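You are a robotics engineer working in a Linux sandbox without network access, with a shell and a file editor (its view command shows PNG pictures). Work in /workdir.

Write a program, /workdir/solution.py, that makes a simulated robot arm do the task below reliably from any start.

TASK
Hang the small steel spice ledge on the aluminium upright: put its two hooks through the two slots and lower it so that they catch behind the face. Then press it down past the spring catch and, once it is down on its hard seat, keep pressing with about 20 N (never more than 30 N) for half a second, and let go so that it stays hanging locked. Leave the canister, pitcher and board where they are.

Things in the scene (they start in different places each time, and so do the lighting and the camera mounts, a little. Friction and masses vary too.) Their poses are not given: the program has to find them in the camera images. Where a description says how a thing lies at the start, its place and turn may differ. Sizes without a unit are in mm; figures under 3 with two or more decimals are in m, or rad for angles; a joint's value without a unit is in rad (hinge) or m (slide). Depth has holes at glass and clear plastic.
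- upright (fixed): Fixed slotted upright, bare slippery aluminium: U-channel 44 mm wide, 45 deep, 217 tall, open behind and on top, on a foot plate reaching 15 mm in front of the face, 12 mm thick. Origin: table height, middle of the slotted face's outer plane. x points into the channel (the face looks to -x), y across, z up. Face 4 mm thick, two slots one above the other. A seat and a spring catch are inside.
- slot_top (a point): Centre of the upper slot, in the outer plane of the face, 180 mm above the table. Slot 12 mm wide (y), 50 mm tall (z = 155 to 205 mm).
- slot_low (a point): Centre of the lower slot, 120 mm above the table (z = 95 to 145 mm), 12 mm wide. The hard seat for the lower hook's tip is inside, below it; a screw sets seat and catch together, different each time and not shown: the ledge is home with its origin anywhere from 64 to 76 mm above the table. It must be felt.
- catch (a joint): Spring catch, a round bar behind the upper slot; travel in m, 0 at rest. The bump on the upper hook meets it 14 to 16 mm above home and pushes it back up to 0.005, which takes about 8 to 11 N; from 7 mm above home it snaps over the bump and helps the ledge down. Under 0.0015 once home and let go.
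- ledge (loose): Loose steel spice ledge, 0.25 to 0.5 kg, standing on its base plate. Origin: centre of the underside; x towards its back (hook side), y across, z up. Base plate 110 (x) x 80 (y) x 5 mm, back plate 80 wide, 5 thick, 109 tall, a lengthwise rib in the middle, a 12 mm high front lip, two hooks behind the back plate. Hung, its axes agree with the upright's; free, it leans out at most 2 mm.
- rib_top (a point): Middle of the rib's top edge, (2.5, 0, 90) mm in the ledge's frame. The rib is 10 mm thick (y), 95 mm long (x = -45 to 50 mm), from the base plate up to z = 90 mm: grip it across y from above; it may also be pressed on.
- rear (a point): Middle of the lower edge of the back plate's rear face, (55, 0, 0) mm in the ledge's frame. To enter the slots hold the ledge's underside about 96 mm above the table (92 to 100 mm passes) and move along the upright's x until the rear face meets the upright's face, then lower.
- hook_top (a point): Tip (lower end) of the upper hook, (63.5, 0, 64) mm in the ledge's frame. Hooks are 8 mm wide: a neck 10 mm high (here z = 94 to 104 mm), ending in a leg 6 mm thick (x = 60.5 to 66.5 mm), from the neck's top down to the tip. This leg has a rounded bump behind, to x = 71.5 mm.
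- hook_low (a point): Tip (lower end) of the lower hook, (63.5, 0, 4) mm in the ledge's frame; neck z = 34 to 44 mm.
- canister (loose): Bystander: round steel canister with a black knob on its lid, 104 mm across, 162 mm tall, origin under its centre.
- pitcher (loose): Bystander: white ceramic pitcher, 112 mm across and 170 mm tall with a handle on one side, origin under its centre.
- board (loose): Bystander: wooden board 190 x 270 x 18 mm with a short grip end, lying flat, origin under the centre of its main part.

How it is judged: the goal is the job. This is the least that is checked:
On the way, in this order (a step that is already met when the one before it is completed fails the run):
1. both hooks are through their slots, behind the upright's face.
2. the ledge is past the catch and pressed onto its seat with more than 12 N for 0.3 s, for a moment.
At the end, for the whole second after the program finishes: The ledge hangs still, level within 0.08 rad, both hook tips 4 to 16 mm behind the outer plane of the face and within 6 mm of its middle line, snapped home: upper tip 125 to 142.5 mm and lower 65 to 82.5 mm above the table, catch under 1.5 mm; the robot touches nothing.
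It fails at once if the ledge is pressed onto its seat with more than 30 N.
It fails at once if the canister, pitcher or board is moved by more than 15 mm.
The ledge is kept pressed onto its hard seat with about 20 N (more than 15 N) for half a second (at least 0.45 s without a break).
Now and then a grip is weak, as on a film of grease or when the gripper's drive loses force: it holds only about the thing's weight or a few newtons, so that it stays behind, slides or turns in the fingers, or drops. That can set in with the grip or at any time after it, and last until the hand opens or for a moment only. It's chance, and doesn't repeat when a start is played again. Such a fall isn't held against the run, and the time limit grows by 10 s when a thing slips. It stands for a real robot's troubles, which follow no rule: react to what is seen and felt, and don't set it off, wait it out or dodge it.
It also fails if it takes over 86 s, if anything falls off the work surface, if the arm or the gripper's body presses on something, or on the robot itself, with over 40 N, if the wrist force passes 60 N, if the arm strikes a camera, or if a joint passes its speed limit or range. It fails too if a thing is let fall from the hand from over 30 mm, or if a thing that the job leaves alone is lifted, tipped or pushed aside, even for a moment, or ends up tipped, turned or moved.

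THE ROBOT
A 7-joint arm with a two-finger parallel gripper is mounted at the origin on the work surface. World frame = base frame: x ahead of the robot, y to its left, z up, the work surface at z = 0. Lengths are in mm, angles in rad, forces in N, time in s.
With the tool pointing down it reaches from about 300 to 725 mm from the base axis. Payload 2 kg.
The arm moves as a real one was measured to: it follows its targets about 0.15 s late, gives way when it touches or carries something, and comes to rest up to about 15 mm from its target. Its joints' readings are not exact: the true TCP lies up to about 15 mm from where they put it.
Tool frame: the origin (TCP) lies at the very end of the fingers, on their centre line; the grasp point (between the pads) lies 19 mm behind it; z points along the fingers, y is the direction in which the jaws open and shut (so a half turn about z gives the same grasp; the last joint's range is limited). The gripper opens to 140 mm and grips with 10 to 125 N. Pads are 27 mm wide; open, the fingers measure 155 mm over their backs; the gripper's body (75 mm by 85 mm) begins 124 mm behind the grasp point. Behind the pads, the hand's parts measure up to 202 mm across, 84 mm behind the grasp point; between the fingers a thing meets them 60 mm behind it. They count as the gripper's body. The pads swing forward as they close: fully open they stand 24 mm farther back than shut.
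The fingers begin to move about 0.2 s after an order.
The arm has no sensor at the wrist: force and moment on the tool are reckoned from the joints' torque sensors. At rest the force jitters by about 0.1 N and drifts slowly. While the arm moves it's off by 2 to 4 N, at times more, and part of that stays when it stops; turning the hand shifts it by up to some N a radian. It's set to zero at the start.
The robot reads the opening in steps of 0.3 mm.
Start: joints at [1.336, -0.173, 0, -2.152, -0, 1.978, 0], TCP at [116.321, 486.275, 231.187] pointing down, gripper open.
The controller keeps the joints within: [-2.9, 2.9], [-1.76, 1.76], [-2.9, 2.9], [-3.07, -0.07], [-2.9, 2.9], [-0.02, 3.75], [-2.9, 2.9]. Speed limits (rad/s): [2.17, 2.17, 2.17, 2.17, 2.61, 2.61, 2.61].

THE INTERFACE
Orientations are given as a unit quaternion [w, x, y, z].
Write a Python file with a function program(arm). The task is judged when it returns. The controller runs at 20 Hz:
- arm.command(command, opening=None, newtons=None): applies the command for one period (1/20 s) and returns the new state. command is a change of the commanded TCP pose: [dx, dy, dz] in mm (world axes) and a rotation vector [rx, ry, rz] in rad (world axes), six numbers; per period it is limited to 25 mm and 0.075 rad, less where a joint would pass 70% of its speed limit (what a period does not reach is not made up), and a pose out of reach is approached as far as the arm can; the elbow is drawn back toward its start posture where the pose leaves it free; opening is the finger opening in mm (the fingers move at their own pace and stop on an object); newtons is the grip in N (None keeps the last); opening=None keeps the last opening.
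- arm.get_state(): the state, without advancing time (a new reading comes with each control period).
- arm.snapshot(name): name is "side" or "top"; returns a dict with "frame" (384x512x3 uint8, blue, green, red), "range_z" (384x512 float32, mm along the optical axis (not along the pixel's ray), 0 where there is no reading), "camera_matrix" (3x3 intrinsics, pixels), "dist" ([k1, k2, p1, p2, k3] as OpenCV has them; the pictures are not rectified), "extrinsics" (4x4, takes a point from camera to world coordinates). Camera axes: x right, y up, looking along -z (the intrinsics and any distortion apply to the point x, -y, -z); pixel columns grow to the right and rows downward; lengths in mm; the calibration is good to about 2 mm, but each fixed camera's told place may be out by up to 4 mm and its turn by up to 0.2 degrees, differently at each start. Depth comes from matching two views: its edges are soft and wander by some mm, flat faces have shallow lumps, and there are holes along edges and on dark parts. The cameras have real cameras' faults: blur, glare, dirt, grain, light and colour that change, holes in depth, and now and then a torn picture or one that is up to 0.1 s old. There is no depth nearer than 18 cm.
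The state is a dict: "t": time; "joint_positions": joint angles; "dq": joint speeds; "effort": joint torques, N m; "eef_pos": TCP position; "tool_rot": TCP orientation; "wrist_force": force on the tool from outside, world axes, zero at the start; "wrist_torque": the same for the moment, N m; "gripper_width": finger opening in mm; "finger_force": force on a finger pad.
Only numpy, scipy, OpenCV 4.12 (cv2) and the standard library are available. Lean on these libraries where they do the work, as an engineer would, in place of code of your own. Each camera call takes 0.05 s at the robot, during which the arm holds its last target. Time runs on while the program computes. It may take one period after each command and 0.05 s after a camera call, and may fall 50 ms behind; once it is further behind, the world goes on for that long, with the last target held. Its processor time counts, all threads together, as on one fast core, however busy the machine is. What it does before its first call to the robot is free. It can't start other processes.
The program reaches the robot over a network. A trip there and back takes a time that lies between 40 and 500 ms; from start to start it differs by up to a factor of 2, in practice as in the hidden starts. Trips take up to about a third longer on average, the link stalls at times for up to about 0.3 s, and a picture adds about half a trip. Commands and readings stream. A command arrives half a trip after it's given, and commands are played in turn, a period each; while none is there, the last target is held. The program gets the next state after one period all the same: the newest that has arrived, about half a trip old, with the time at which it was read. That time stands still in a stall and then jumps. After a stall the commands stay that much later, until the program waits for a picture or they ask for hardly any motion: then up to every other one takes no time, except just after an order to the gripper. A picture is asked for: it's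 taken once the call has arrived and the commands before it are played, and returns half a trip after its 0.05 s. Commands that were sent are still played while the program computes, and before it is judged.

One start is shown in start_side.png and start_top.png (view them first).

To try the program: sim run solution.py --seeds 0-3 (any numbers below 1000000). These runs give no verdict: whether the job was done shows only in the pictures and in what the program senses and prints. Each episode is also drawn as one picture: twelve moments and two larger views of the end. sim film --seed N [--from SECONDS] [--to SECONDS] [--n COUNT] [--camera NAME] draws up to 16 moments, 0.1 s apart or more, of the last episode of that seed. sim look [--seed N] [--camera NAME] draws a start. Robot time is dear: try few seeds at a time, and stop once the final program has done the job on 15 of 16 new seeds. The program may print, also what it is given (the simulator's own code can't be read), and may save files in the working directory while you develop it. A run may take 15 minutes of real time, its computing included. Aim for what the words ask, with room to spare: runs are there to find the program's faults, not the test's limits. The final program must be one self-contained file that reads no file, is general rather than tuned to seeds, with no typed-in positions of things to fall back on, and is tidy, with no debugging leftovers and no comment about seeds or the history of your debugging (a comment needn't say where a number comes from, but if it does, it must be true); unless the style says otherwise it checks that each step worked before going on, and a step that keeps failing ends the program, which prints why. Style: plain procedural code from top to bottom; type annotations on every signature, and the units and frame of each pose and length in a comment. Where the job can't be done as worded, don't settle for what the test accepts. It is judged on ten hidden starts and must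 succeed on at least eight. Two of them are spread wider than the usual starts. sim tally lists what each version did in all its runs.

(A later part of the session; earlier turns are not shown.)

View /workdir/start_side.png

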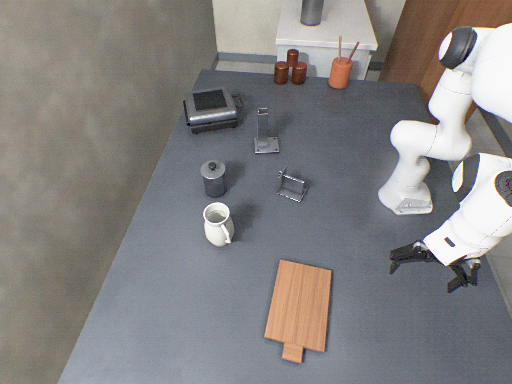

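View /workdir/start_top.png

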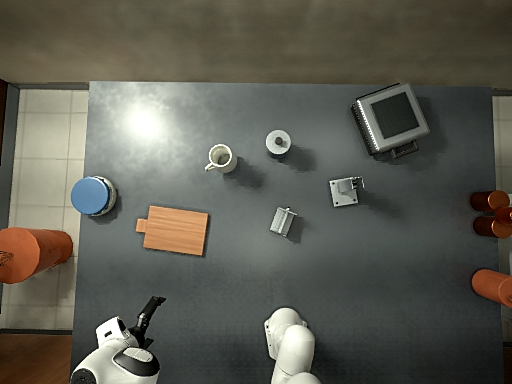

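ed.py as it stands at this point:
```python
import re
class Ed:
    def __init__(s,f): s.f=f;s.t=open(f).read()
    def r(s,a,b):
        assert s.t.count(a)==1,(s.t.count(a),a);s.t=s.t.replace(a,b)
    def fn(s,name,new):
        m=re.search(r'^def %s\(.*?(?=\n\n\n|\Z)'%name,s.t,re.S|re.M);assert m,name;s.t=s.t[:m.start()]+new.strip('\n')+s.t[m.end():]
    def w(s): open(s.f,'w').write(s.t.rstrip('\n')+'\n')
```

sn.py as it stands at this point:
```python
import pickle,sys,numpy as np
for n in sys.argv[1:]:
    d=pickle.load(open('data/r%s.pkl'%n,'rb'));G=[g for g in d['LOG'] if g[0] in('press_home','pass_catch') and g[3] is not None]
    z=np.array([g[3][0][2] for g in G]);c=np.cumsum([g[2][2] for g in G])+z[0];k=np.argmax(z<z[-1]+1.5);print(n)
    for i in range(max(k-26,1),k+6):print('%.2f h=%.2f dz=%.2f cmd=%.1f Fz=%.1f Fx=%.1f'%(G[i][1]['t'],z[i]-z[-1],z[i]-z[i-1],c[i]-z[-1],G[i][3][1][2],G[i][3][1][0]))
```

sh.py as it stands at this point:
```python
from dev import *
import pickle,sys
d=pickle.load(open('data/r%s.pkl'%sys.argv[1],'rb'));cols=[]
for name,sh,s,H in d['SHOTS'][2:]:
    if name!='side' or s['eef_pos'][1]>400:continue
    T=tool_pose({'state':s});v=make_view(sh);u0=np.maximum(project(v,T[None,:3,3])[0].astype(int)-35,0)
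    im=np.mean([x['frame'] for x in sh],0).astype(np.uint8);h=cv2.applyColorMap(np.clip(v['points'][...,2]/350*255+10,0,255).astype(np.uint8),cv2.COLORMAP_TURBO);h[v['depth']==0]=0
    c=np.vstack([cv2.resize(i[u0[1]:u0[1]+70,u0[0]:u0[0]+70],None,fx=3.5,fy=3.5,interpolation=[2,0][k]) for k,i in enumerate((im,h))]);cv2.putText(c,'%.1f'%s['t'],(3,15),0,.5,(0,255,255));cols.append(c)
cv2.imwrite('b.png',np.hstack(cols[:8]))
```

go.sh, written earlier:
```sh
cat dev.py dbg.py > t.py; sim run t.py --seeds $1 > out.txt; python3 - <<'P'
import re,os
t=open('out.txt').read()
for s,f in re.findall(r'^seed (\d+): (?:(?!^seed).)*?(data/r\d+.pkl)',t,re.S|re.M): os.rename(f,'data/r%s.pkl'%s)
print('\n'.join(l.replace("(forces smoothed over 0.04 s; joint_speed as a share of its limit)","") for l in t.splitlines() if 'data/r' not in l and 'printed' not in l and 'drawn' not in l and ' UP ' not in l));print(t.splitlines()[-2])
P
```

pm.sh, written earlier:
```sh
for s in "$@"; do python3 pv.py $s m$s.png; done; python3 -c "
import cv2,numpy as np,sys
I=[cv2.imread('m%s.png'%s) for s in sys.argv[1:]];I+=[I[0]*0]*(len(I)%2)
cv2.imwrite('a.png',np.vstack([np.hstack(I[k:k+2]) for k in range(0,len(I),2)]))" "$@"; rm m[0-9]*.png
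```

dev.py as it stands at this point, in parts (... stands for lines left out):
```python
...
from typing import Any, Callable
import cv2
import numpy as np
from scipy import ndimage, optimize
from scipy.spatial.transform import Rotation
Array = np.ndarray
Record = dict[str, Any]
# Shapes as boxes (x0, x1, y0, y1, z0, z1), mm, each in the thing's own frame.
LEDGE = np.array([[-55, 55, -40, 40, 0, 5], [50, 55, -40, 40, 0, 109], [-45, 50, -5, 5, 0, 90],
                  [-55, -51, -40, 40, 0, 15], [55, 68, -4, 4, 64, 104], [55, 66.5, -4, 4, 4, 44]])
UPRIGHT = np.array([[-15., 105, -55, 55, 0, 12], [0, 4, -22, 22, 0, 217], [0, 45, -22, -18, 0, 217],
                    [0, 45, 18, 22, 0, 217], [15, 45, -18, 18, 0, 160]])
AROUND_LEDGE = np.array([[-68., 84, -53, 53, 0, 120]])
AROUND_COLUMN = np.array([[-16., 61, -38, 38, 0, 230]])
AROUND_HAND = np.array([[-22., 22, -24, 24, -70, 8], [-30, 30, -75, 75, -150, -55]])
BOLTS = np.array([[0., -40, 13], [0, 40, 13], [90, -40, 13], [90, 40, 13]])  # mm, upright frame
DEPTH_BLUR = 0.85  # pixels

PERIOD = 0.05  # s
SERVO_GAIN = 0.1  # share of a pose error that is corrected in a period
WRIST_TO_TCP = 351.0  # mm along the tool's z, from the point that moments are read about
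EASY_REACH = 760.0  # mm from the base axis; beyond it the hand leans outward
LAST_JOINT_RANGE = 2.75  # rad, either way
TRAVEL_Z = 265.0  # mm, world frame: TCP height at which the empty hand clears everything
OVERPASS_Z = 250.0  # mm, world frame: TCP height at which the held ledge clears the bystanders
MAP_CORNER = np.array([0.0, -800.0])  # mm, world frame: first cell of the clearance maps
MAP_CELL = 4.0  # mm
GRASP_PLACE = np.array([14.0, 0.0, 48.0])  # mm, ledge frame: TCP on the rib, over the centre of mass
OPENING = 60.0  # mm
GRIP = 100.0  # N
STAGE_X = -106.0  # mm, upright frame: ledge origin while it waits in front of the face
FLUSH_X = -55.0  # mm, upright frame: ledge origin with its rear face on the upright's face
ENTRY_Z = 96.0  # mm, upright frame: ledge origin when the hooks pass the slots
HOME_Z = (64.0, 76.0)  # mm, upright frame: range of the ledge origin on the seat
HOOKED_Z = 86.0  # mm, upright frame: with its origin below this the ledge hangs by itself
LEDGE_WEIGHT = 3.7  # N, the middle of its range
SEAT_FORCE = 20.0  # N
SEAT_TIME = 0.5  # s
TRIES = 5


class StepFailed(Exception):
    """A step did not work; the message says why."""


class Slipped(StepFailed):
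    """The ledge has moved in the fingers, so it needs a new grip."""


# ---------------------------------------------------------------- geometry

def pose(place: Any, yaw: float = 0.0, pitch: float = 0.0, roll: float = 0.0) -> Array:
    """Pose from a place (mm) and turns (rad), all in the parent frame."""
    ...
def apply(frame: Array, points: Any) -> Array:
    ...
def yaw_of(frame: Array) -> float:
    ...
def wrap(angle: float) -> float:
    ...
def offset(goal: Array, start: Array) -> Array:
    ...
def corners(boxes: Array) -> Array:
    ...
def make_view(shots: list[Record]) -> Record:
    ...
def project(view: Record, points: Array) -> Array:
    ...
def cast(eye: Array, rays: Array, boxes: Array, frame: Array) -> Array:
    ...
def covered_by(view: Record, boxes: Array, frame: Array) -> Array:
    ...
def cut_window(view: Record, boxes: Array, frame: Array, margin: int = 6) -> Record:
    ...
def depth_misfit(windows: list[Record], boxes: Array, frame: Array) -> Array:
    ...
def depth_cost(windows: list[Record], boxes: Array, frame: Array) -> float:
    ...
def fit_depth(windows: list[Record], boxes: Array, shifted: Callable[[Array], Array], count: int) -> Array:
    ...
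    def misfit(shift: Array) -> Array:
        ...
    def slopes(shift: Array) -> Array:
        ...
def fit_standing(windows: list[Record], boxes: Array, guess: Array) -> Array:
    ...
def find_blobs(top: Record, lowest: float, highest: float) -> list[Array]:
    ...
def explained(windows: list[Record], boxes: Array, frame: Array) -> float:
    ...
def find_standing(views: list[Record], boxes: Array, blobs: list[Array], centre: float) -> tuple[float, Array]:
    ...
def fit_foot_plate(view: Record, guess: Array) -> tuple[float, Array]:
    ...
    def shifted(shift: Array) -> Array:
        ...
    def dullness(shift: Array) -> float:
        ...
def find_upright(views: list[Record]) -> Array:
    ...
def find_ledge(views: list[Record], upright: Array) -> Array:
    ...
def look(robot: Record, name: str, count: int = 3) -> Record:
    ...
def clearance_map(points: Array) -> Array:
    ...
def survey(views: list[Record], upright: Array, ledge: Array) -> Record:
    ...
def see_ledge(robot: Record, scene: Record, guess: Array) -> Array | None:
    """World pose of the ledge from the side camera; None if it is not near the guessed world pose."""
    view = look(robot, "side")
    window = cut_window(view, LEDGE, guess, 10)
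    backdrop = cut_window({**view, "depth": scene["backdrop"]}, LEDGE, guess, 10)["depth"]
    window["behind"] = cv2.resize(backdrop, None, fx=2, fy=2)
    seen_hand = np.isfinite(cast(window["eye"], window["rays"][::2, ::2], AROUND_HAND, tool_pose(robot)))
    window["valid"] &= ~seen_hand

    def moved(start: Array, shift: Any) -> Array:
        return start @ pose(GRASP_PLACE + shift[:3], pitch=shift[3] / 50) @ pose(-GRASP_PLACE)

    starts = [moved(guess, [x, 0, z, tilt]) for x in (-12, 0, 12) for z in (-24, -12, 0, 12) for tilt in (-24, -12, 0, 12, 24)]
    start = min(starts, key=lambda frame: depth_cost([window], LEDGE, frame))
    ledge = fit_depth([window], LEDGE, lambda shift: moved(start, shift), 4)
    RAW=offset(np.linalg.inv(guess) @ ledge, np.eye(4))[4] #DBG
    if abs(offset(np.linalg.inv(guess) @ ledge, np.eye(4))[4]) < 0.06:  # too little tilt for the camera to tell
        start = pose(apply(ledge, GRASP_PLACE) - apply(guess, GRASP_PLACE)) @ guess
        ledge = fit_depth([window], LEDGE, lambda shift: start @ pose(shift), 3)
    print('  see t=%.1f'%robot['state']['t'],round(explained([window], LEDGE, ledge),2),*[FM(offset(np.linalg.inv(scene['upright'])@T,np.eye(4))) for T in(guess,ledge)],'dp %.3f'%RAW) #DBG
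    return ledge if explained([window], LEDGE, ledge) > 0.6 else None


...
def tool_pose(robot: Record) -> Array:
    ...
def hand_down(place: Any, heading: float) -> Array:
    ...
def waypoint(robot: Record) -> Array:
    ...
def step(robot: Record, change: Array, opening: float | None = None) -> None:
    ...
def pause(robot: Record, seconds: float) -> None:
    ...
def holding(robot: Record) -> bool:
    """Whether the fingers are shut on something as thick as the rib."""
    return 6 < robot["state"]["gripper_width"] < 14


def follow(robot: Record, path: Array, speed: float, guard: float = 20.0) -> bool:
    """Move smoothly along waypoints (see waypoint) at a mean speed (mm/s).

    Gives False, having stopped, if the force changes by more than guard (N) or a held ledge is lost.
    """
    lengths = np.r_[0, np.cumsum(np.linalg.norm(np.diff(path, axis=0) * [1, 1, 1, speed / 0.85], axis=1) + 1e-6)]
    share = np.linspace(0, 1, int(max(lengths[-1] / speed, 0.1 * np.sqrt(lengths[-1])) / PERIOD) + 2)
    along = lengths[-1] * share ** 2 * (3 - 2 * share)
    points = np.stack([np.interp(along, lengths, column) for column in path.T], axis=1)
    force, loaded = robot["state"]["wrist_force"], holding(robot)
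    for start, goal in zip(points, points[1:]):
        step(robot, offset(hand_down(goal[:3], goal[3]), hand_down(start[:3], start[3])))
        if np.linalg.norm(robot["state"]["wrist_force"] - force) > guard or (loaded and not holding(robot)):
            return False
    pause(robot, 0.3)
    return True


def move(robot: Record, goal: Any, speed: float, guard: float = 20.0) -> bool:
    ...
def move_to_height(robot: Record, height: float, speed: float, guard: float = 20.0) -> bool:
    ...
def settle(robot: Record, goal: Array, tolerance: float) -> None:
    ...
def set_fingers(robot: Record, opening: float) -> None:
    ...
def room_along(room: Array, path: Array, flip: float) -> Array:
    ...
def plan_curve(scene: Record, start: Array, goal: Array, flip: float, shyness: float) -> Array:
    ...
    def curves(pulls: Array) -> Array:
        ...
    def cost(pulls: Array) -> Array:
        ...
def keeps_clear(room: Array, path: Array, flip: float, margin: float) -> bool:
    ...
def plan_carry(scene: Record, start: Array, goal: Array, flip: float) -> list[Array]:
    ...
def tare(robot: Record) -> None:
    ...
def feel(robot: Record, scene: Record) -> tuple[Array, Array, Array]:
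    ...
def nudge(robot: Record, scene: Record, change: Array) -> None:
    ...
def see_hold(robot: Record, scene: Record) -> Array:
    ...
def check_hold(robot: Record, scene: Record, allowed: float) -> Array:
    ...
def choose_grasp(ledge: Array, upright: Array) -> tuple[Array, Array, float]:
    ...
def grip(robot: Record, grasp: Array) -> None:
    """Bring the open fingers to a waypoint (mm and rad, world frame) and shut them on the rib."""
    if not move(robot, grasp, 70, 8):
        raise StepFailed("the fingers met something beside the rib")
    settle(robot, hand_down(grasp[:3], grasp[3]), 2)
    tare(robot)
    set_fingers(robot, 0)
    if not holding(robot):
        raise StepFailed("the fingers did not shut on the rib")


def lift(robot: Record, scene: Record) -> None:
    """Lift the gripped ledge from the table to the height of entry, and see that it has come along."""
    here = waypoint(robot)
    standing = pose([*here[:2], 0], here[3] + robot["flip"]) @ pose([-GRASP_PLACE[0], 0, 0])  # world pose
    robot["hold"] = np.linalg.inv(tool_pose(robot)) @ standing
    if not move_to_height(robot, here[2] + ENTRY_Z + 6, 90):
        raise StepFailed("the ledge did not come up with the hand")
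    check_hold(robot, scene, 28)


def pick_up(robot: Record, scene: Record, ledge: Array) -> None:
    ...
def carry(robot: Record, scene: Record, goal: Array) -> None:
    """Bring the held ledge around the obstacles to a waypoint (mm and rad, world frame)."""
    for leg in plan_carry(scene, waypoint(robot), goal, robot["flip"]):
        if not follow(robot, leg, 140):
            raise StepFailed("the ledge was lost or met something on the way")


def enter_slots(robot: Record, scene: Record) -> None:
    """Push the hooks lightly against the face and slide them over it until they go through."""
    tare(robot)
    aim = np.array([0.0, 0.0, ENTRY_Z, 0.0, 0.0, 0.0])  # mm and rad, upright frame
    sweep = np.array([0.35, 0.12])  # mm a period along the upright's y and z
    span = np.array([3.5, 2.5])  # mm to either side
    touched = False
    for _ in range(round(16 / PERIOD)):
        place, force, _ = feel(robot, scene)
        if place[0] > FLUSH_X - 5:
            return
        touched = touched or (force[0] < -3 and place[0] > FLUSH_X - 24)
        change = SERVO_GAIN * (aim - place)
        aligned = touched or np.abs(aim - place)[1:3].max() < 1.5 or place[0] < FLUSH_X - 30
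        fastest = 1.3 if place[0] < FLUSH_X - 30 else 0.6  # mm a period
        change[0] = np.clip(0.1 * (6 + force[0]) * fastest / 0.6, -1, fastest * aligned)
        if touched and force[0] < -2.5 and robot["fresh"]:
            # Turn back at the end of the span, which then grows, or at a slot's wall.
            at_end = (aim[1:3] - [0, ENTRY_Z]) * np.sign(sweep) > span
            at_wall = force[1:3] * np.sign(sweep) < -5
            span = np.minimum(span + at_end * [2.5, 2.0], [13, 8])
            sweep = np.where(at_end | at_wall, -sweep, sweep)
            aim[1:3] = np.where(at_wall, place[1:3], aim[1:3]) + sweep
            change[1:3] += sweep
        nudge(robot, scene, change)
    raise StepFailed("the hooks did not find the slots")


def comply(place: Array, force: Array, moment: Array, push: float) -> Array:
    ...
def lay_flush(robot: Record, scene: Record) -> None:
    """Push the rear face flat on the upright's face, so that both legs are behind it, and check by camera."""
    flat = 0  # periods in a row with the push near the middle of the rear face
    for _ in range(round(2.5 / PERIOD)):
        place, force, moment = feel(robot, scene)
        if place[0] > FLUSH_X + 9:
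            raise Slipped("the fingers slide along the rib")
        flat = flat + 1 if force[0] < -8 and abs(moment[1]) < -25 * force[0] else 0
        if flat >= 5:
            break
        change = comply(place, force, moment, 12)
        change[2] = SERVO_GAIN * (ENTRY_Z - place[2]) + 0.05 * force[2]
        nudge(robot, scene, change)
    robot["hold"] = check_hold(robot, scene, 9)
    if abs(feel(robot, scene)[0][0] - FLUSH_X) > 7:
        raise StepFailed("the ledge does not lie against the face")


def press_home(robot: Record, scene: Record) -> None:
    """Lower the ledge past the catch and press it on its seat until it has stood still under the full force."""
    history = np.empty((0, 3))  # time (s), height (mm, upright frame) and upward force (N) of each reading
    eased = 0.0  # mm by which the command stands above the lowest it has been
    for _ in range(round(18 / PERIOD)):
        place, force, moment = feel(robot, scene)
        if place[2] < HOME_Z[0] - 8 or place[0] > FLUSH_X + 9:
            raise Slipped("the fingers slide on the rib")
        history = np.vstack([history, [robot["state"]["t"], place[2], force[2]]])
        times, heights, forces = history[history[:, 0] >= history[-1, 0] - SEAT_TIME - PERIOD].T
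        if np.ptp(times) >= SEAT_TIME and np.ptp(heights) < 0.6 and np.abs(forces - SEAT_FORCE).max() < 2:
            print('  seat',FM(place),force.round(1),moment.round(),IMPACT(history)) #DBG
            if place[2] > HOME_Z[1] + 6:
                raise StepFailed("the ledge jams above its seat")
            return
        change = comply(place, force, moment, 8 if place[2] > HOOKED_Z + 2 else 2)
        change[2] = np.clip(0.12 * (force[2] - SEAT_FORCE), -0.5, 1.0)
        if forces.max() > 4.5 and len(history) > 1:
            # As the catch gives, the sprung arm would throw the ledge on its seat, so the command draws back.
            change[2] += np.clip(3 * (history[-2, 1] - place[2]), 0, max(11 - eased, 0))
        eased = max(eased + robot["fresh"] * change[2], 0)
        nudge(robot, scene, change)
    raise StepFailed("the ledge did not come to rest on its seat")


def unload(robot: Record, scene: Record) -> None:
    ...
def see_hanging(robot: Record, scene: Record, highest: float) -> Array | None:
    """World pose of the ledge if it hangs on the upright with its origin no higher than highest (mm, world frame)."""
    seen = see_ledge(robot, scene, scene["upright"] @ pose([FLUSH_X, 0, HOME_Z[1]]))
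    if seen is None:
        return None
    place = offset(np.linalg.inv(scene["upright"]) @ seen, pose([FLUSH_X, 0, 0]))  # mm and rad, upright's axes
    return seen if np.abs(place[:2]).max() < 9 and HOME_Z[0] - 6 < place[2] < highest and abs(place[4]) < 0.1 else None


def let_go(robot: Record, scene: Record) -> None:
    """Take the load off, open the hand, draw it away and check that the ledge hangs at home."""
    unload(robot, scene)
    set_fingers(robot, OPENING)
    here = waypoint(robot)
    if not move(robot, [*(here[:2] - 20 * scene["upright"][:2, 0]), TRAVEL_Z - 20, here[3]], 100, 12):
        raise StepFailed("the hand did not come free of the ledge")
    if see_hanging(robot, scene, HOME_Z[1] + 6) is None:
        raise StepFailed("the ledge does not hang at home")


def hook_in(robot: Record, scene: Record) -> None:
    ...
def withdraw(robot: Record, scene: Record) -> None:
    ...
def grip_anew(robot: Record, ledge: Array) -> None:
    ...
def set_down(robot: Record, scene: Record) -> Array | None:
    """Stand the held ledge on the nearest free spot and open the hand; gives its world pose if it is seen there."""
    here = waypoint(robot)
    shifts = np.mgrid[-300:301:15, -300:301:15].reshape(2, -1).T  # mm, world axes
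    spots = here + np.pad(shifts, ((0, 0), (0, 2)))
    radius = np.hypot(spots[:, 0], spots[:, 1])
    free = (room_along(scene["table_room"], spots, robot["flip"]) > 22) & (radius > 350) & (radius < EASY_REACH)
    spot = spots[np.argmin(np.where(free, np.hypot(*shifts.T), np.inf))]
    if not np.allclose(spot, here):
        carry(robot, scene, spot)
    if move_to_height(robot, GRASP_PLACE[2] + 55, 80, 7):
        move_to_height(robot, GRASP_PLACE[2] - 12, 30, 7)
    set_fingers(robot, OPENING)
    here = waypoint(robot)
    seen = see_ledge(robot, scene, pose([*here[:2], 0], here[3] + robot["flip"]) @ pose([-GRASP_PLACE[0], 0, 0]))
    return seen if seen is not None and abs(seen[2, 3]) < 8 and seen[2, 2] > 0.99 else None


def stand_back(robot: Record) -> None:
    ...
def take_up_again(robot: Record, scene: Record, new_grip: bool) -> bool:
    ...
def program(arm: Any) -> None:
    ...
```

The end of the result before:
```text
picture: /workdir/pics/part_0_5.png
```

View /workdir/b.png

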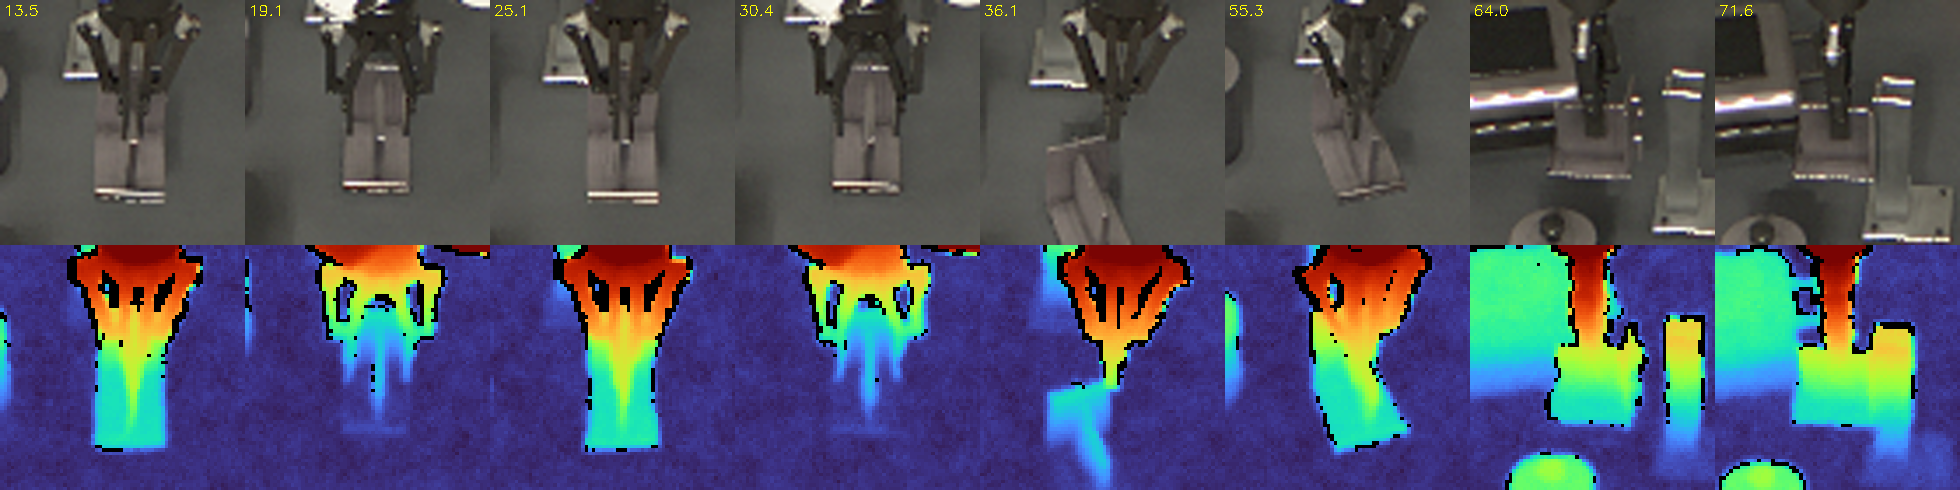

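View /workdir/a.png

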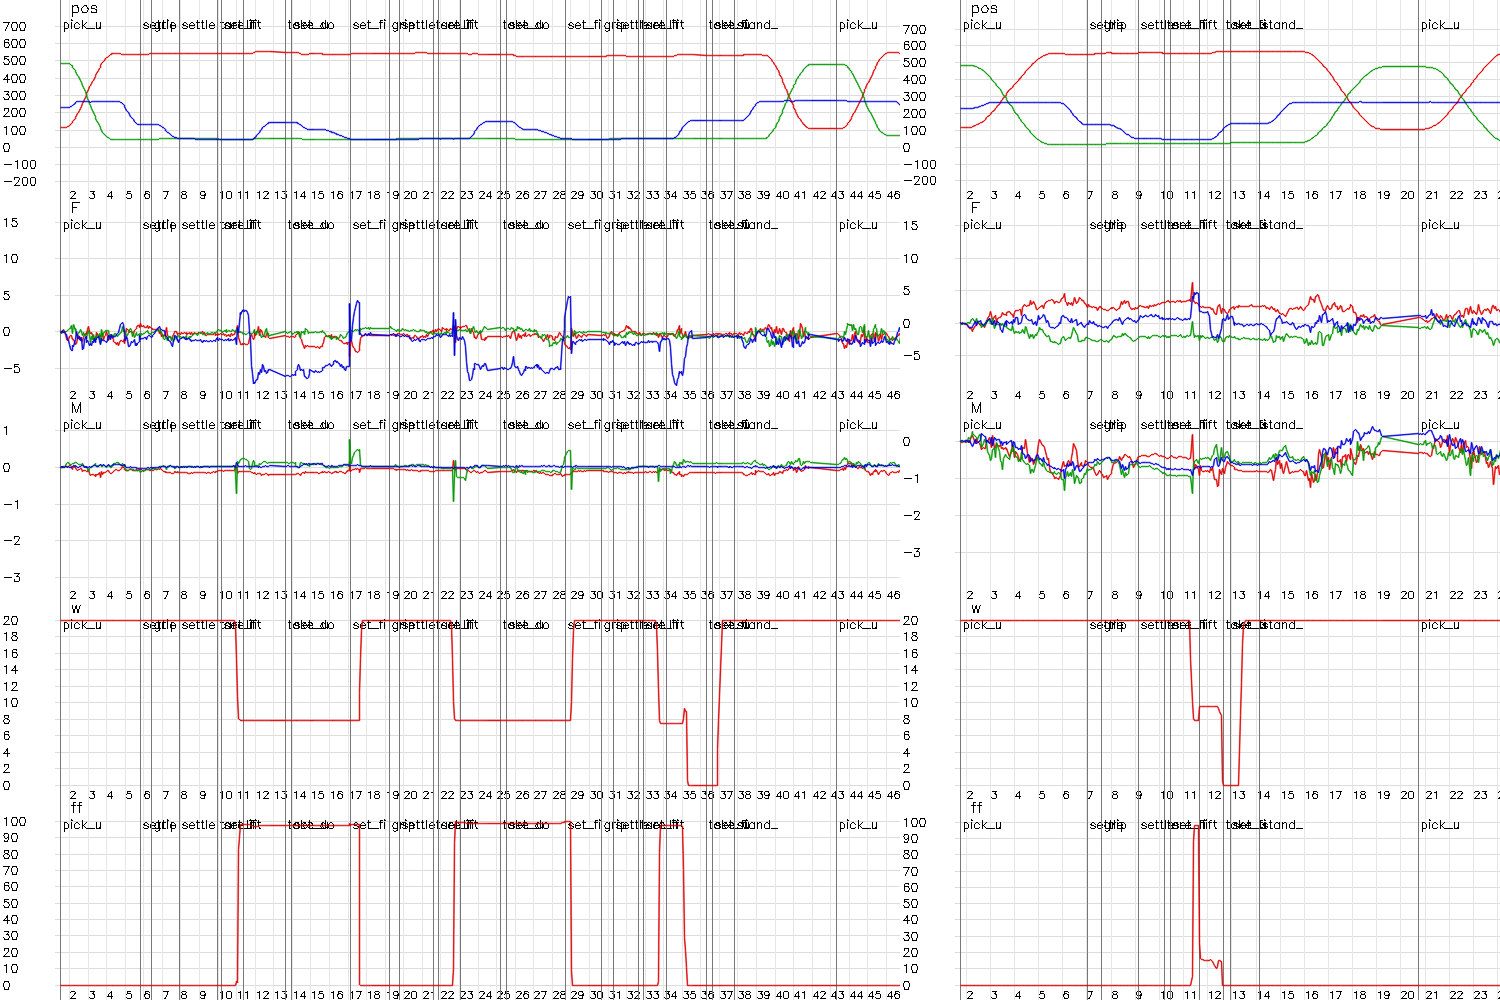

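```bash
cd /workdir; python3 - <<'E'
from ed import Ed
e=Ed('dev.py')
e.r('''    if abs(offset(np.linalg.inv(guess) @ ledge, np.eye(4))[4]) < 0.06:  # too little tilt for the camera to tell
''','''    sight = apply(np.linalg.inv(guess), window["eye"])[:2]  # mm, ledge frame
    least_tilt = 0.06 + 0.2 * (sight[0] / np.linalg.norm(sight)) ** 2  # rad that the camera can tell; worst end-on
    if abs(offset(np.linalg.inv(guess) @ ledge, np.eye(4))[4]) < least_tilt:
''')
e.r('''    seen_hand = np.isfinite(cast(window["eye"], window["rays"][::2, ::2], AROUND_HAND, tool_pose(robot)))
    window["valid"] &= ~seen_hand
''','''    hand = AROUND_HAND + np.outer([0.5, 0.3], [0, 0, -1, 1, 0, 0]) * robot["state"]["gripper_width"]  # mm, tool frame
    window["valid"] &= np.isinf(cast(window["eye"], window["rays"][::2, ::2], hand, tool_pose(robot)))
''')
e.r("[-22., 22, -24, 24, -70, 8]","[-22., 22, -21, 21, -70, 8]")
e.r('''    return 6 < robot["state"]["gripper_width"] < 14
''','''    return 4 < robot["state"]["gripper_width"] < 14


def firm(robot: Record) -> bool:
    """Whether the fingers hold the rib with a good part of the ordered force."""
    return holding(robot) and robot["state"]["finger_force"] > 0.5 * GRIP
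''')
e.r('''    force, loaded = robot["state"]["wrist_force"], holding(robot)
    for start, goal in zip(points, points[1:]):''','''    points = np.pad(points, ((0, 6), (0, 0)), "edge")  # the arm needs these periods to catch up
    force, was_holding, was_firm = robot["state"]["wrist_force"], holding(robot), firm(robot)
    for start, goal in zip(points, points[1:]):''')
e.r('''        if np.linalg.norm(robot["state"]["wrist_force"] - force) > guard or (loaded and not holding(robot)):
            return False
    pause(robot, 0.3)
''','''        grip_failed = (was_holding and not holding(robot)) or (was_firm and not firm(robot))
        if grip_failed or np.linalg.norm(robot["state"]["wrist_force"] - force) > guard:
            return False
''')
e.r("or a held ledge is lost.","or the grip gives out.")
e.r('''    set_fingers(robot, 0)
    if not holding(robot):
        raise StepFailed("the fingers did not shut on the rib")''','''    set_fingers(robot, 0)
    if holding(robot) and not firm(robot):
        print("The grip feels weak; gripping again.")
        set_fingers(robot, OPENING)
        set_fingers(robot, 0)
    if not firm(robot):
        raise Slipped("the fingers did not shut firmly on the rib")''')
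e.r('StepFailed("the ledge did not come up','Slipped("the ledge did not come up')
e.r('StepFailed("the ledge was lost or met something on the way")','Slipped("the grip gave out or the ledge met something on the way")')
e.r('"""The ledge has moved in the fingers, so it needs a new grip."""','"""A step failed in a way that calls for a new grip."""')
e.r('''        touched = touched or''','''        if not firm(robot):
            raise Slipped("the grip gave out in front of the slots")
        touched = touched or''')
e.r('''        flat = flat + 1 if''','''        if not firm(robot):
            return  # the ledge is safest lowered onto its hooks at once
        flat = flat + 1 if''')
e.r('''        history = np.vstack(''','''        if not firm(robot) and (place[2] < HOOKED_Z - 5 or force[2] > 12):
            raise Slipped("the grip gave out while pressing")
        history = np.vstack(''')
e.r("8 if place[2] > HOOKED_Z + 2 else 2","8 if place[2] > HOOKED_Z + 2 and firm(robot) else 2")
e.r('''            if place[2] > HOME_Z[1] + 6:
''','''            travel = history[np.argmax(history[:, 2] > 5), 1] - place[2]  # mm since the first resistance
            if place[2] > HOME_Z[1] + 8 or (history[0, 1] > HOOKED_Z and travel < 7):
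''')
e.r("see_hanging(robot, scene, HOME_Z[1] + 6)","see_hanging(robot, scene, HOME_Z[1] + 8)")
e.r("HOME_Z[0] - 6 < place","HOME_Z[0] - 8 < place")
e.t=e.t.replace(", 270)",", 320)")
e.r('''    if move_to_height(robot, GRASP_PLACE[2] + 55, 80, 7):
        move_to_height(robot, GRASP_PLACE[2] - 12, 30, 7)
''','''    free_force = robot["state"]["wrist_force"][2]
    for height, speed in ((GRASP_PLACE[2] + 45, 80), (GRASP_PLACE[2] - 12, 30)):  # mm, world frame, and mm/s
        if robot["state"]["wrist_force"][2] < free_force + 5:
            move_to_height(robot, height, speed, 7)
''')
e.w()
E
cat > ex.py <<'E'
# fault injection for testing only
import sys
_step=step;FS={'n':0,'on':False,'done':False}
def step(robot,change,opening=None):
    names=[];f=sys._getframe(1)
    while f:names.append(f.f_code.co_name);f=f.f_back
    if not FS['done'] and WHERE in names:
        FS['n']+=1
        if FS['n']==WHEN:
            FS['done']=True;print('   INJECT',robot['state']['t']);robot['arm'].command(np.zeros(6),*HOW)
    _step(robot,change,opening)
E
sed -i "s/in('pause'/in('step','pause'/" dbg.py
t(){ (cat ex.py; echo "WHERE,WHEN,HOW=$2") > ex2.py; bash go.sh $1-$1 ex2.py; }
t 7 "'enter_slots',62,(16,10)"; t 8 "'press_home',70,(0,10)"; t 9 "'carry',40,(16,10)"; t 10 "'enter_slots',50,(0,10)"
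```

```text
seed 7: ran (38.09 s, 1.68 s of it while the program computed)
  peaks : {'wrist_N': 7.33, 'joint_speed': 0.28}
    LEDGE 0.84 [517.6 173.7] -98.2
      see t=13.1 0.93 [0.1 -248.3 92.2 | 0.002 0.031 1.592] [9.9 -251.0 95.3 | 0.002 0.031 1.592] dp 0.010
      room 32.8 r 584.0
      room 59.1 r 584.0
      see t=17.8 0.89 [-103.3 0.4 96.2 | -0.004 -0.006 -0.009] [-98.0 -8.6 95.6 | -0.004 -0.006 -0.009] dp -0.028
       INJECT 20.95
    Try 1 failed at 21.3 s: the grip gave out in front of the slots.
      see t=22.0 0.95 [-55.0 -0.0 76.0 | 0.000 0.000 0.000] [-52.0 1.7 71.2 | 0.000 -0.295 -0.000] dp -0.295
      see t=22.6 0.96 [-65.1 -0.2 100.7 | -0.001 0.013 0.006] [-53.0 0.8 68.9 | -0.000 -0.270 0.006] dp -0.283
    LEDGE 0.38 [ 562.6 -163.6] 59.2
    Try 2 failed at 29.7 s: the ledge is not seen standing on the table.
    LEDGE 0.4 [ 594.3 -119.7] -144.7
    Try 3 failed at 32.2 s: the ledge is not seen standing on the table.
    LEDGE 0.41 [ 561.3 -160.8] 60.4
    Try 4 failed at 34.4 s: the ledge is not seen standing on the table.
    LEDGE 0.44 [ 560.1 -161.8] 60.9
    Try 5 failed at 36.6 s: the ledge is not seen standing on the table.
    Giving up after 5 tries.
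1 run
seed 7 drawn, picture: /workdir/pics/film_20_7.png
seed 8: ran (45.05 s, 0.97 s of it while the program computed)
  peaks : {'wrist_N': 16.85, 'joint_speed': 0.28}
    LEDGE 0.89 [465.4 117.3] 157.5
      see t=13.7 0.89 [61.1 -231.0 93.0 | -0.009 0.007 -0.556] [67.0 -227.9 96.8 | -0.009 0.007 -0.556] dp -0.007
      room 19.7 r 662.0
      room 33.0 r 662.0
      see t=21.6 0.9 [-105.6 -1.1 95.8 | 0.004 -0.000 0.007] [-106.2 -8.4 93.6 | 0.004 -0.000 0.007] dp 0.006
      see t=32.0 0.95 [-55.9 -0.6 97.6 | 0.003 0.002 0.002] [-57.9 0.0 100.6 | 0.003 0.002 0.002] dp 0.005
       INJECT 35.5833
      seat [-57.6 -0.9 74.7 | -0.001 -0.019 0.009] [-2.4 -2.1 20.1] [-302. -504.  -21.] v_impact [43. 49. 45.  8.] catch 12.0
      see t=43.6 0.92 [-55.0 -0.0 76.0 | 0.000 0.000 -0.000] [-57.0 -1.4 75.1 | 0.000 0.000 -0.000] dp -0.038
    The ledge was pressed home and hangs on the upright, after 44 s.
1 run
seed 8 drawn, picture: /workdir/pics/film_21_8.png
seed 9: ran (59.66 s, 1.23 s of it while the program computed)
  peaks : {'wrist_N': 15.51, 'joint_speed': 0.37}
    LEDGE 0.88 [475.5 155.2] -172.2
      see t=12.1 0.91 [53.4 -310.1 93.0 | -0.014 0.024 -0.025] [55.2 -317.9 92.4 | -0.014 0.024 -0.025] dp -0.010
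      room 28.8 r 689.0
      room 48.6 r 689.0
       INJECT 14.225
    Try 1 failed at 14.6 s: the grip gave out or the ledge met something on the way.
    LEDGE 0.88 [674.8 -35.5] -170.1
      see t=33.8 0.92 [-114.6 -83.7 90.3 | -0.002 0.026 0.010] [-113.5 -96.6 90.2 | -0.002 0.026 0.010] dp -0.000
      room 33.1 r 689.0
      room 24.9 r 689.0
      see t=37.9 0.89 [-104.2 -1.5 96.2 | -0.008 -0.002 -0.005] [-106.3 -16.9 94.5 | -0.008 -0.002 -0.005] dp 0.017
      see t=45.0 0.91 [-56.9 2.2 96.9 | 0.006 0.015 0.002] [-55.5 3.4 98.2 | 0.006 0.015 0.002] dp 0.006
      seat [-54.9 1.7 70.4 | -0.009 -0.007 -0.000] [-1.8 -0.8 19.5] [-402. -280.   22.] v_impact [11. 18. 27. 39.] catch 11.8
      see t=58.2 0.88 [-55.0 0.0 76.0 | 0.000 0.000 -0.000] [-54.7 0.6 71.7 | 0.000 0.000 -0.000] dp -0.048
    The ledge was pressed home and hangs on the upright, after 58 s.
1 run
seed 9 drawn, picture: /workdir/pics/film_22_9.png
seed 10: ran (47.28 s, 1.09 s of it while the program computed)
  peaks : {'wrist_N': 16.29, 'joint_speed': 0.22}
    LEDGE 0.95 [430.9 255.6] -140.1
    Try 1 failed at 11.1 s: the ledge did not come up with the hand.
      see t=14.2 0.98 [218.9 -528.3 0.0 | 0.000 0.000 0.911] [237.2 -533.3 2.3 | 0.000 0.000 0.911] dp 0.030
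      see t=20.7 0.92 [221.4 -525.3 95.5 | -0.000 -0.009 0.911] [230.0 -529.9 96.1 | -0.000 -0.009 0.911] dp -0.065
      room 32.7 r 706.0
      room 62.2 r 706.0
      see t=27.2 0.88 [-104.8 -0.1 94.9 | -0.006 -0.017 -0.000] [-105.1 -10.5 93.5 | -0.006 -0.017 -0.000] dp -0.003
       INJECT 29.725
      see t=34.1 0.9 [-56.2 1.7 98.9 | 0.004 0.007 0.006] [-56.4 1.6 101.7 | 0.004 0.007 0.006] dp -0.029
      seat [-57.7 3.1 73.4 | 0.000 0.003 -0.032] [-1.8 -0.5 19.8] [ -22.   27. -219.] v_impact [30. 46. 70. 90.] catch 16.8
      see t=45.8 0.93 [-55.0 0.0 76.0 | 0.000 0.000 0.000] [-56.2 3.4 67.2 | 0.000 0.000 0.000] dp -0.039
    The ledge was pressed home and hangs on the upright, after 46 s.
1 run
seed 10 drawn, picture: /workdir/pics/film_23_10.png
```

```bash
cd /workdir; bash pm.sh 8 10; python3 sn.py 10 | tail -22; python3 sh.py 7
```

View /workdir/a.png

View /workdir/b.png

```text
37.47 h=14.96 dz=-0.02 cmd=-1.4 Fz=15.0 Fx=-8.1
37.53 h=14.91 dz=-0.04 cmd=-1.9 Fz=15.2 Fx=-8.2
37.58 h=14.88 dz=-0.03 cmd=-2.2 Fz=15.4 Fx=-8.1
37.63 h=14.86 dz=-0.02 cmd=-2.6 Fz=15.5 Fx=-8.3
37.68 h=14.81 dz=-0.05 cmd=-3.1 Fz=15.9 Fx=-8.4
37.74 h=14.76 dz=-0.05 cmd=-3.4 Fz=16.0 Fx=-8.6
37.78 h=14.74 dz=-0.02 cmd=-3.7 Fz=16.2 Fx=-8.8
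37.83 h=14.68 dz=-0.06 cmd=-4.1 Fz=16.6 Fx=-8.7
37.88 h=14.63 dz=-0.05 cmd=-4.4 Fz=16.8 Fx=-8.8
37.93 h=14.53 dz=-0.11 cmd=-4.6 Fz=16.7 Fx=-9.2
37.98 h=14.36 dz=-0.17 cmd=-4.7 Fz=16.2 Fx=-9.1
38.02 h=13.97 dz=-0.39 cmd=-4.6 Fz=15.2 Fx=-9.1
38.08 h=13.01 dz=-0.96 cmd=-4.0 Fz=13.1 Fx=-9.3
38.13 h=11.52 dz=-1.50 cmd=-1.6 Fz=10.3 Fx=-9.6
38.18 h=9.21 dz=-2.30 cmd=2.4 Fz=6.3 Fx=-10.6
38.23 h=5.74 dz=-3.48 cmd=5.8 Fz=1.9 Fx=-10.1
38.29 h=0.48 dz=-5.26 cmd=5.8 Fz=-0.7 Fx=-6.6
38.33 h=-0.18 dz=-0.67 cmd=5.8 Fz=8.6 Fx=-3.1
38.38 h=0.53 dz=0.72 cmd=5.8 Fz=-3.8 Fx=-4.9
38.44 h=0.43 dz=-0.11 cmd=5.3 Fz=-2.6 Fx=-5.2
38.48 h=0.43 dz=-0.00 cmd=5.1 Fz=-2.7 Fx=-5.2
38.54 h=0.43 dz=0.00 cmd=4.7 Fz=-3.0 Fx=-5.2
```

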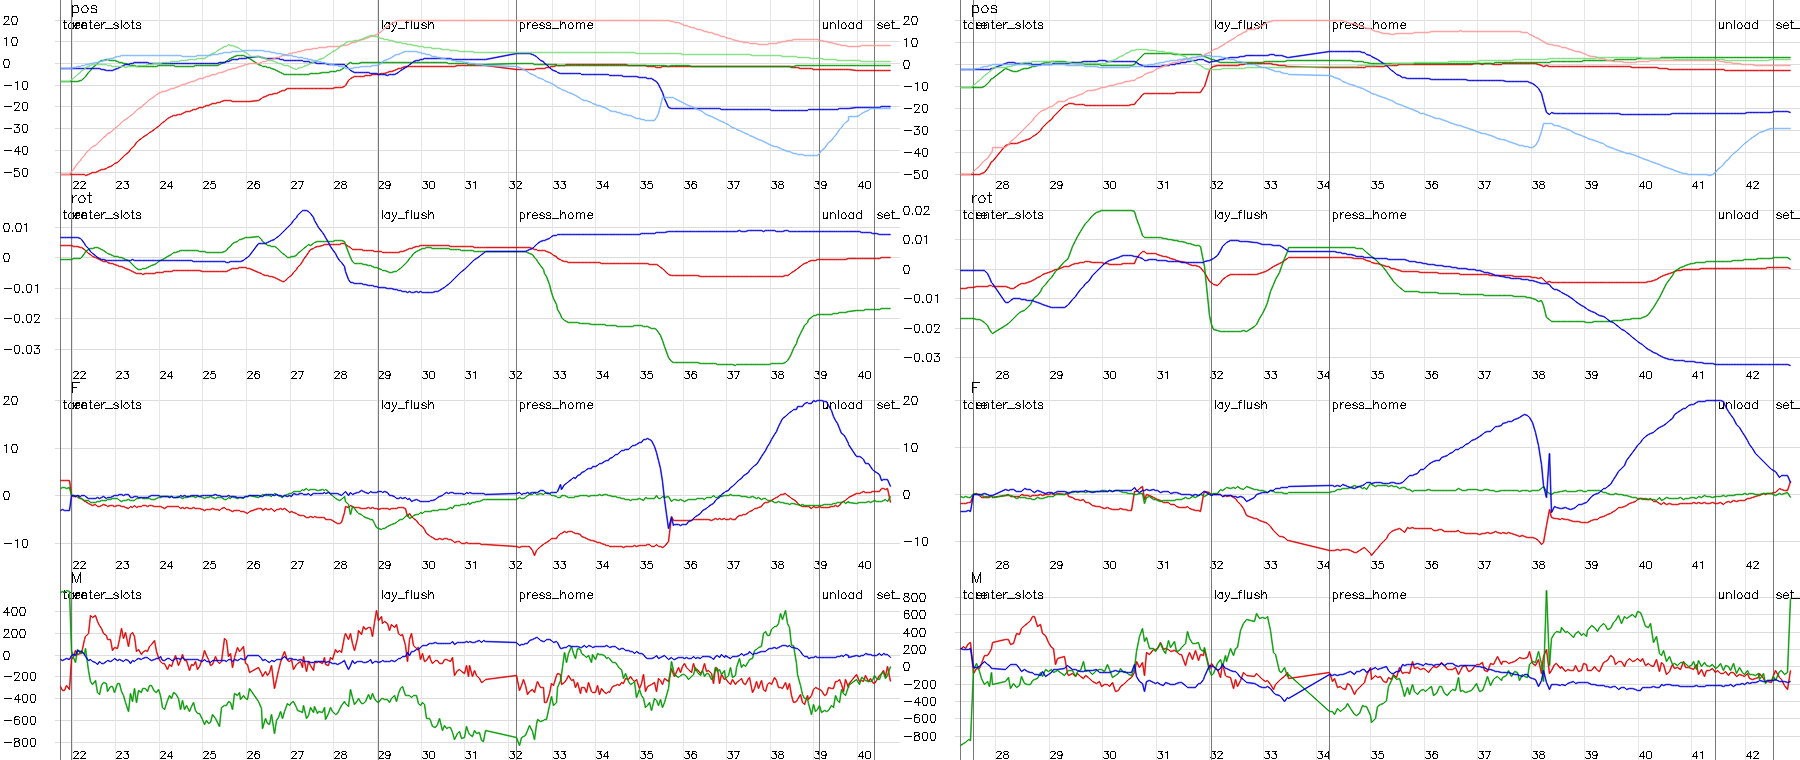

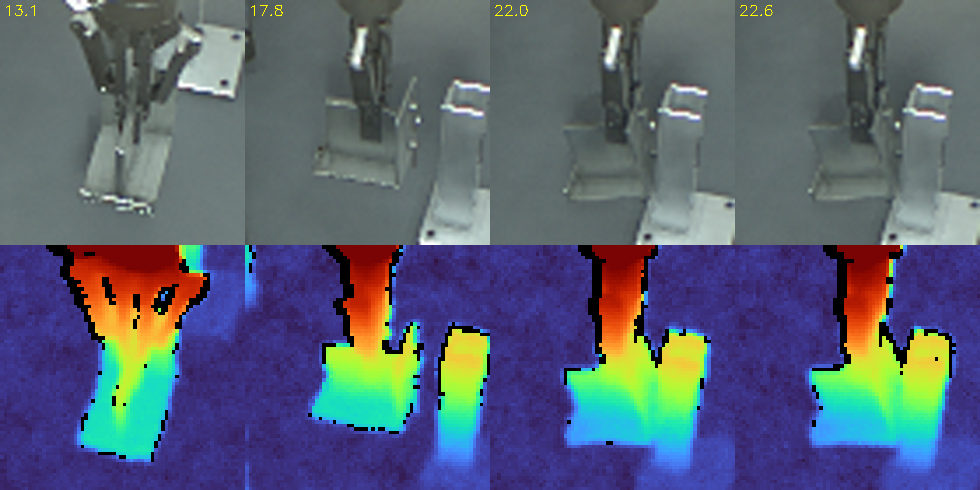

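```bash
cd /workdir; python3 - <<'E'
from dev import *
import pickle
d=pickle.load(open('data/r7.pkl','rb'));c=[]
for n,sh,s,H in d['SHOTS'][-2:]:
    v=make_view(sh);u=project(v,apply(d['SC']['upright'],[[-50,0,60.]]))[0].astype(int)-45
    c.append(cv2.resize(sh[0]['frame'][u[1]:u[1]+90,u[0]:u[0]+90],None,fx=5,fy=5,interpolation=2))
cv2.imwrite('b.png',np.hstack(c))
d=pickle.load(open('data/r10.pkl','rb'))
for g in d['LOG']:
    s=g[1]
    if 10.3<s['t']<13.2 or 29.7<s['t']<30.3:print(g[0],round(s['t'],2),s['eef_pos'].round(),s['wrist_force'].round(1),s['gripper_width'],round(s['finger_force']))
E
```

View /workdir/b.png

```text
set_fingers 10.31 [419. 248.  49.] [-1.1  0.5 -0.2] 53.175999999999995 0
set_fingers 10.35 [419. 248.  49.] [-1.3  0.4  0. ] 49.99699999999999 0
set_fingers 10.41 [419. 248.  49.] [-0.9  0.6 -0.1] 43.928 0
set_fingers 10.46 [419. 248.  49.] [-0.9  0.5 -0.2] 39.304 0
set_fingers 10.5 [419. 248.  49.] [-1.   0.5 -0.2] 36.125 0
set_fingers 10.55 [419. 248.  49.] [-1.1  0.5  0.1] 31.500999999999994 0
set_fingers 10.61 [419. 248.  49.] [ 0.9 -3.   2.1] 25.431999999999995 2
set_fingers 10.66 [419. 248.  49.] [-0.8  0.1  0.3] 20.808 0
set_fingers 10.71 [419. 247.  49.] [ 0.7 -1.2  0.4] 16.183999999999997 1
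set_fingers 10.76 [419. 247.  49.] [-3.5  3.3  2.7] 11.559999999999999 2
set_fingers 10.81 [420. 247.  50.] [0.2 0.1 0.9] 8.381 63
set_fingers 10.86 [420. 247.  50.] [-0.5 -0.  -1.7] 7.802999999999999 99
set_fingers 10.91 [419. 247.  50.] [-0.5 -0.3  1.7] 7.802999999999999 99
set_fingers 10.95 [419. 247.  50.] [-0.7 -0.2  1.6] 7.802999999999999 99
lift 11.01 [419. 247.  50.] [-0.9 -0.3  1.3] 7.802999999999999 99
lift 11.06 [419. 247.  50.] [-0.8  0.2  0.2] 9.536999999999999 23
take_up_again 11.09 [419. 247.  50.] [-0.8  0.1  1. ] 9.536999999999999 15
take_up_again 11.12 [419. 247.  50.] [-0.7 -0.1  1.1] 9.826 13
take_up_again 11.12 [419. 247.  50.] [-0.7 -0.1  1.1] 9.826 13
take_up_again 11.12 [419. 247.  50.] [-0.7 -0.1  1.1] 9.826 13
take_up_again 11.12 [419. 247.  50.] [-0.7 -0.1  1.1] 9.826 13
take_up_again 11.36 [419. 247.  50.] [-0.8 -0.1  1.2] 9.826 12
set_down 11.42 [419. 247.  50.] [-0.8 -0.1  0. ] 9.826 12
set_down 11.46 [419. 247.  50.] [-1.1  0.  -0.2] 9.826 12
set_down 11.51 [419. 247.  50.] [-0.9  0.   0.1] 9.826 12
set_down 11.56 [419. 247.  50.] [-1.1 -0.2 -0.1] 9.826 12
set_down 11.62 [419. 247.  50.] [-1.  -0.3 -0.1] 9.826 12
set_down 11.67 [419. 247.  50.] [-0.8  0.   0.1] 9.826 12
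set_down 11.71 [419. 247.  50.] [-1.  -0.1  0.2] 9.826 12
set_down 11.76 [419. 247.  50.] [-1.  -0.2 -0.1] 9.826 12
set_down 11.81 [419. 247.  50.] [-1.4 -0.2 -0.4] 9.826 12
set_down 11.85 [419. 248.  50.] [-1.6 -0.6 -0.4] 9.826 12
set_down 11.91 [420. 248.  52.] [-1.8 -0.1 -0.7] 9.826 12
set_down 11.96 [421. 249.  54.] [-1.5  0.1 -1.2] 9.826 11
set_down 12.01 [423. 250.  57.] [-1.1  0.6 -1.2] 9.826 10
set_down 12.06 [424. 251.  61.] [-0.5  0.4 -1.1] 9.826 9
set_down 12.11 [425. 252.  66.] [-0.   0.3 -0.6] 9.826 8
set_down 12.16 [426. 252.  71.] [ 0.1  0.4 -1. ] 9.536999999999999 11
set_down 12.21 [426. 252.  76.] [-0.2 -0.2 -0.8] 9.248 12
set_down 12.24 [426. 252.  79.] [ 0.1 -0.3 -0.7] 9.248 12
set_down 12.31 [426. 253.  86.] [-0.4 -0.2 -1. ] 9.248 12
set_down 12.37 [425. 253.  90.] [ 0.6 -0.5 -0.1] 8.959 12
set_down 12.39 [425. 253.  92.] [ 0.5 -0.6  0.1] 8.959 12
set_down 12.46 [425. 252.  94.] [ 0.3 -3.   4.6] 7.514 12
set_down 12.52 [425. 252.  96.] [ 0.7 -0.6  1.1] 0.0 0
set_fingers 12.56 [425. 252.  96.] [ 0.1 -0.3  0.6] 0.0 0
set_fingers 12.6 [425. 251.  96.] [0.2 0.1 0. ] 0.0 0
set_fingers 12.66 [424. 252.  96.] [ 0.  -0.1 -0.1] 0.0 0
set_fingers 12.7 [424. 252.  96.] [0.2 0.  0.4] 0.0 0
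set_fingers 12.76 [424. 252.  96.] [0.1 0.  0.6] 0.0 0
set_fingers 12.82 [424. 252.  96.] [ 0.3 -0.   0.4] 0.0 0
set_fingers 12.87 [424. 252.  96.] [ 0.4 -0.1  0.3] 3.4679999999999995 0
set_fingers 12.91 [424. 252.  96.] [ 0.5 -0.1  0.4] 6.935999999999999 0
set_fingers 12.96 [424. 252.  96.] [0.4 0.  0.4] 11.559999999999999 0
set_fingers 12.96 [424. 252.  96.] [0.4 0.  0.4] 11.559999999999999 0
set_fingers 12.96 [424. 252.  96.] [0.4 0.  0.4] 11.559999999999999 0
set_fingers 13.12 [424. 252.  96.] [0.2 0.  0.5] 26.299 0
set_fingers 13.16 [424. 252.  96.] [ 0.3 -0.1  0.6] 30.056 0
enter_slots 29.73 [ 592. -322.  148.] [ 3.  -0.3 -3.4] 7.802999999999999 98
enter_slots 29.82 [ 592. -322.  148.] [ 3.6 -0.4 -3.6] 7.802999999999999 98
enter_slots 29.89 [ 592. -322.  148.] [ 3.7 -0.6 -3.4] 7.802999999999999 98
enter_slots 29.93 [ 592. -321.  148.] [ 3.8 -0.6 -3.3] 7.802999999999999 98
enter_slots 29.98 [ 592. -321.  148.] [ 4.  -0.8 -3.3] 7.802999999999999 98
enter_slots 30.03 [ 592. -321.  148.] [ 4.2 -0.8 -3.2] 8.381 68
enter_slots 30.08 [ 592. -321.  148.] [ 4.  -0.7 -3.3] 8.381 68
enter_slots 30.12 [ 592. -321.  148.] [ 4.2 -0.8 -3.2] 8.381 68
enter_slots 30.18 [ 592. -321.  148.] [ 4.4 -0.6 -3.2] 8.381 68
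enter_slots 30.23 [ 592. -321.  148.] [ 4.3 -0.9 -3.2] 8.381 68
enter_slots 30.29 [ 592. -321.  148.] [ 4.3 -0.8 -3.1] 8.381 68
```

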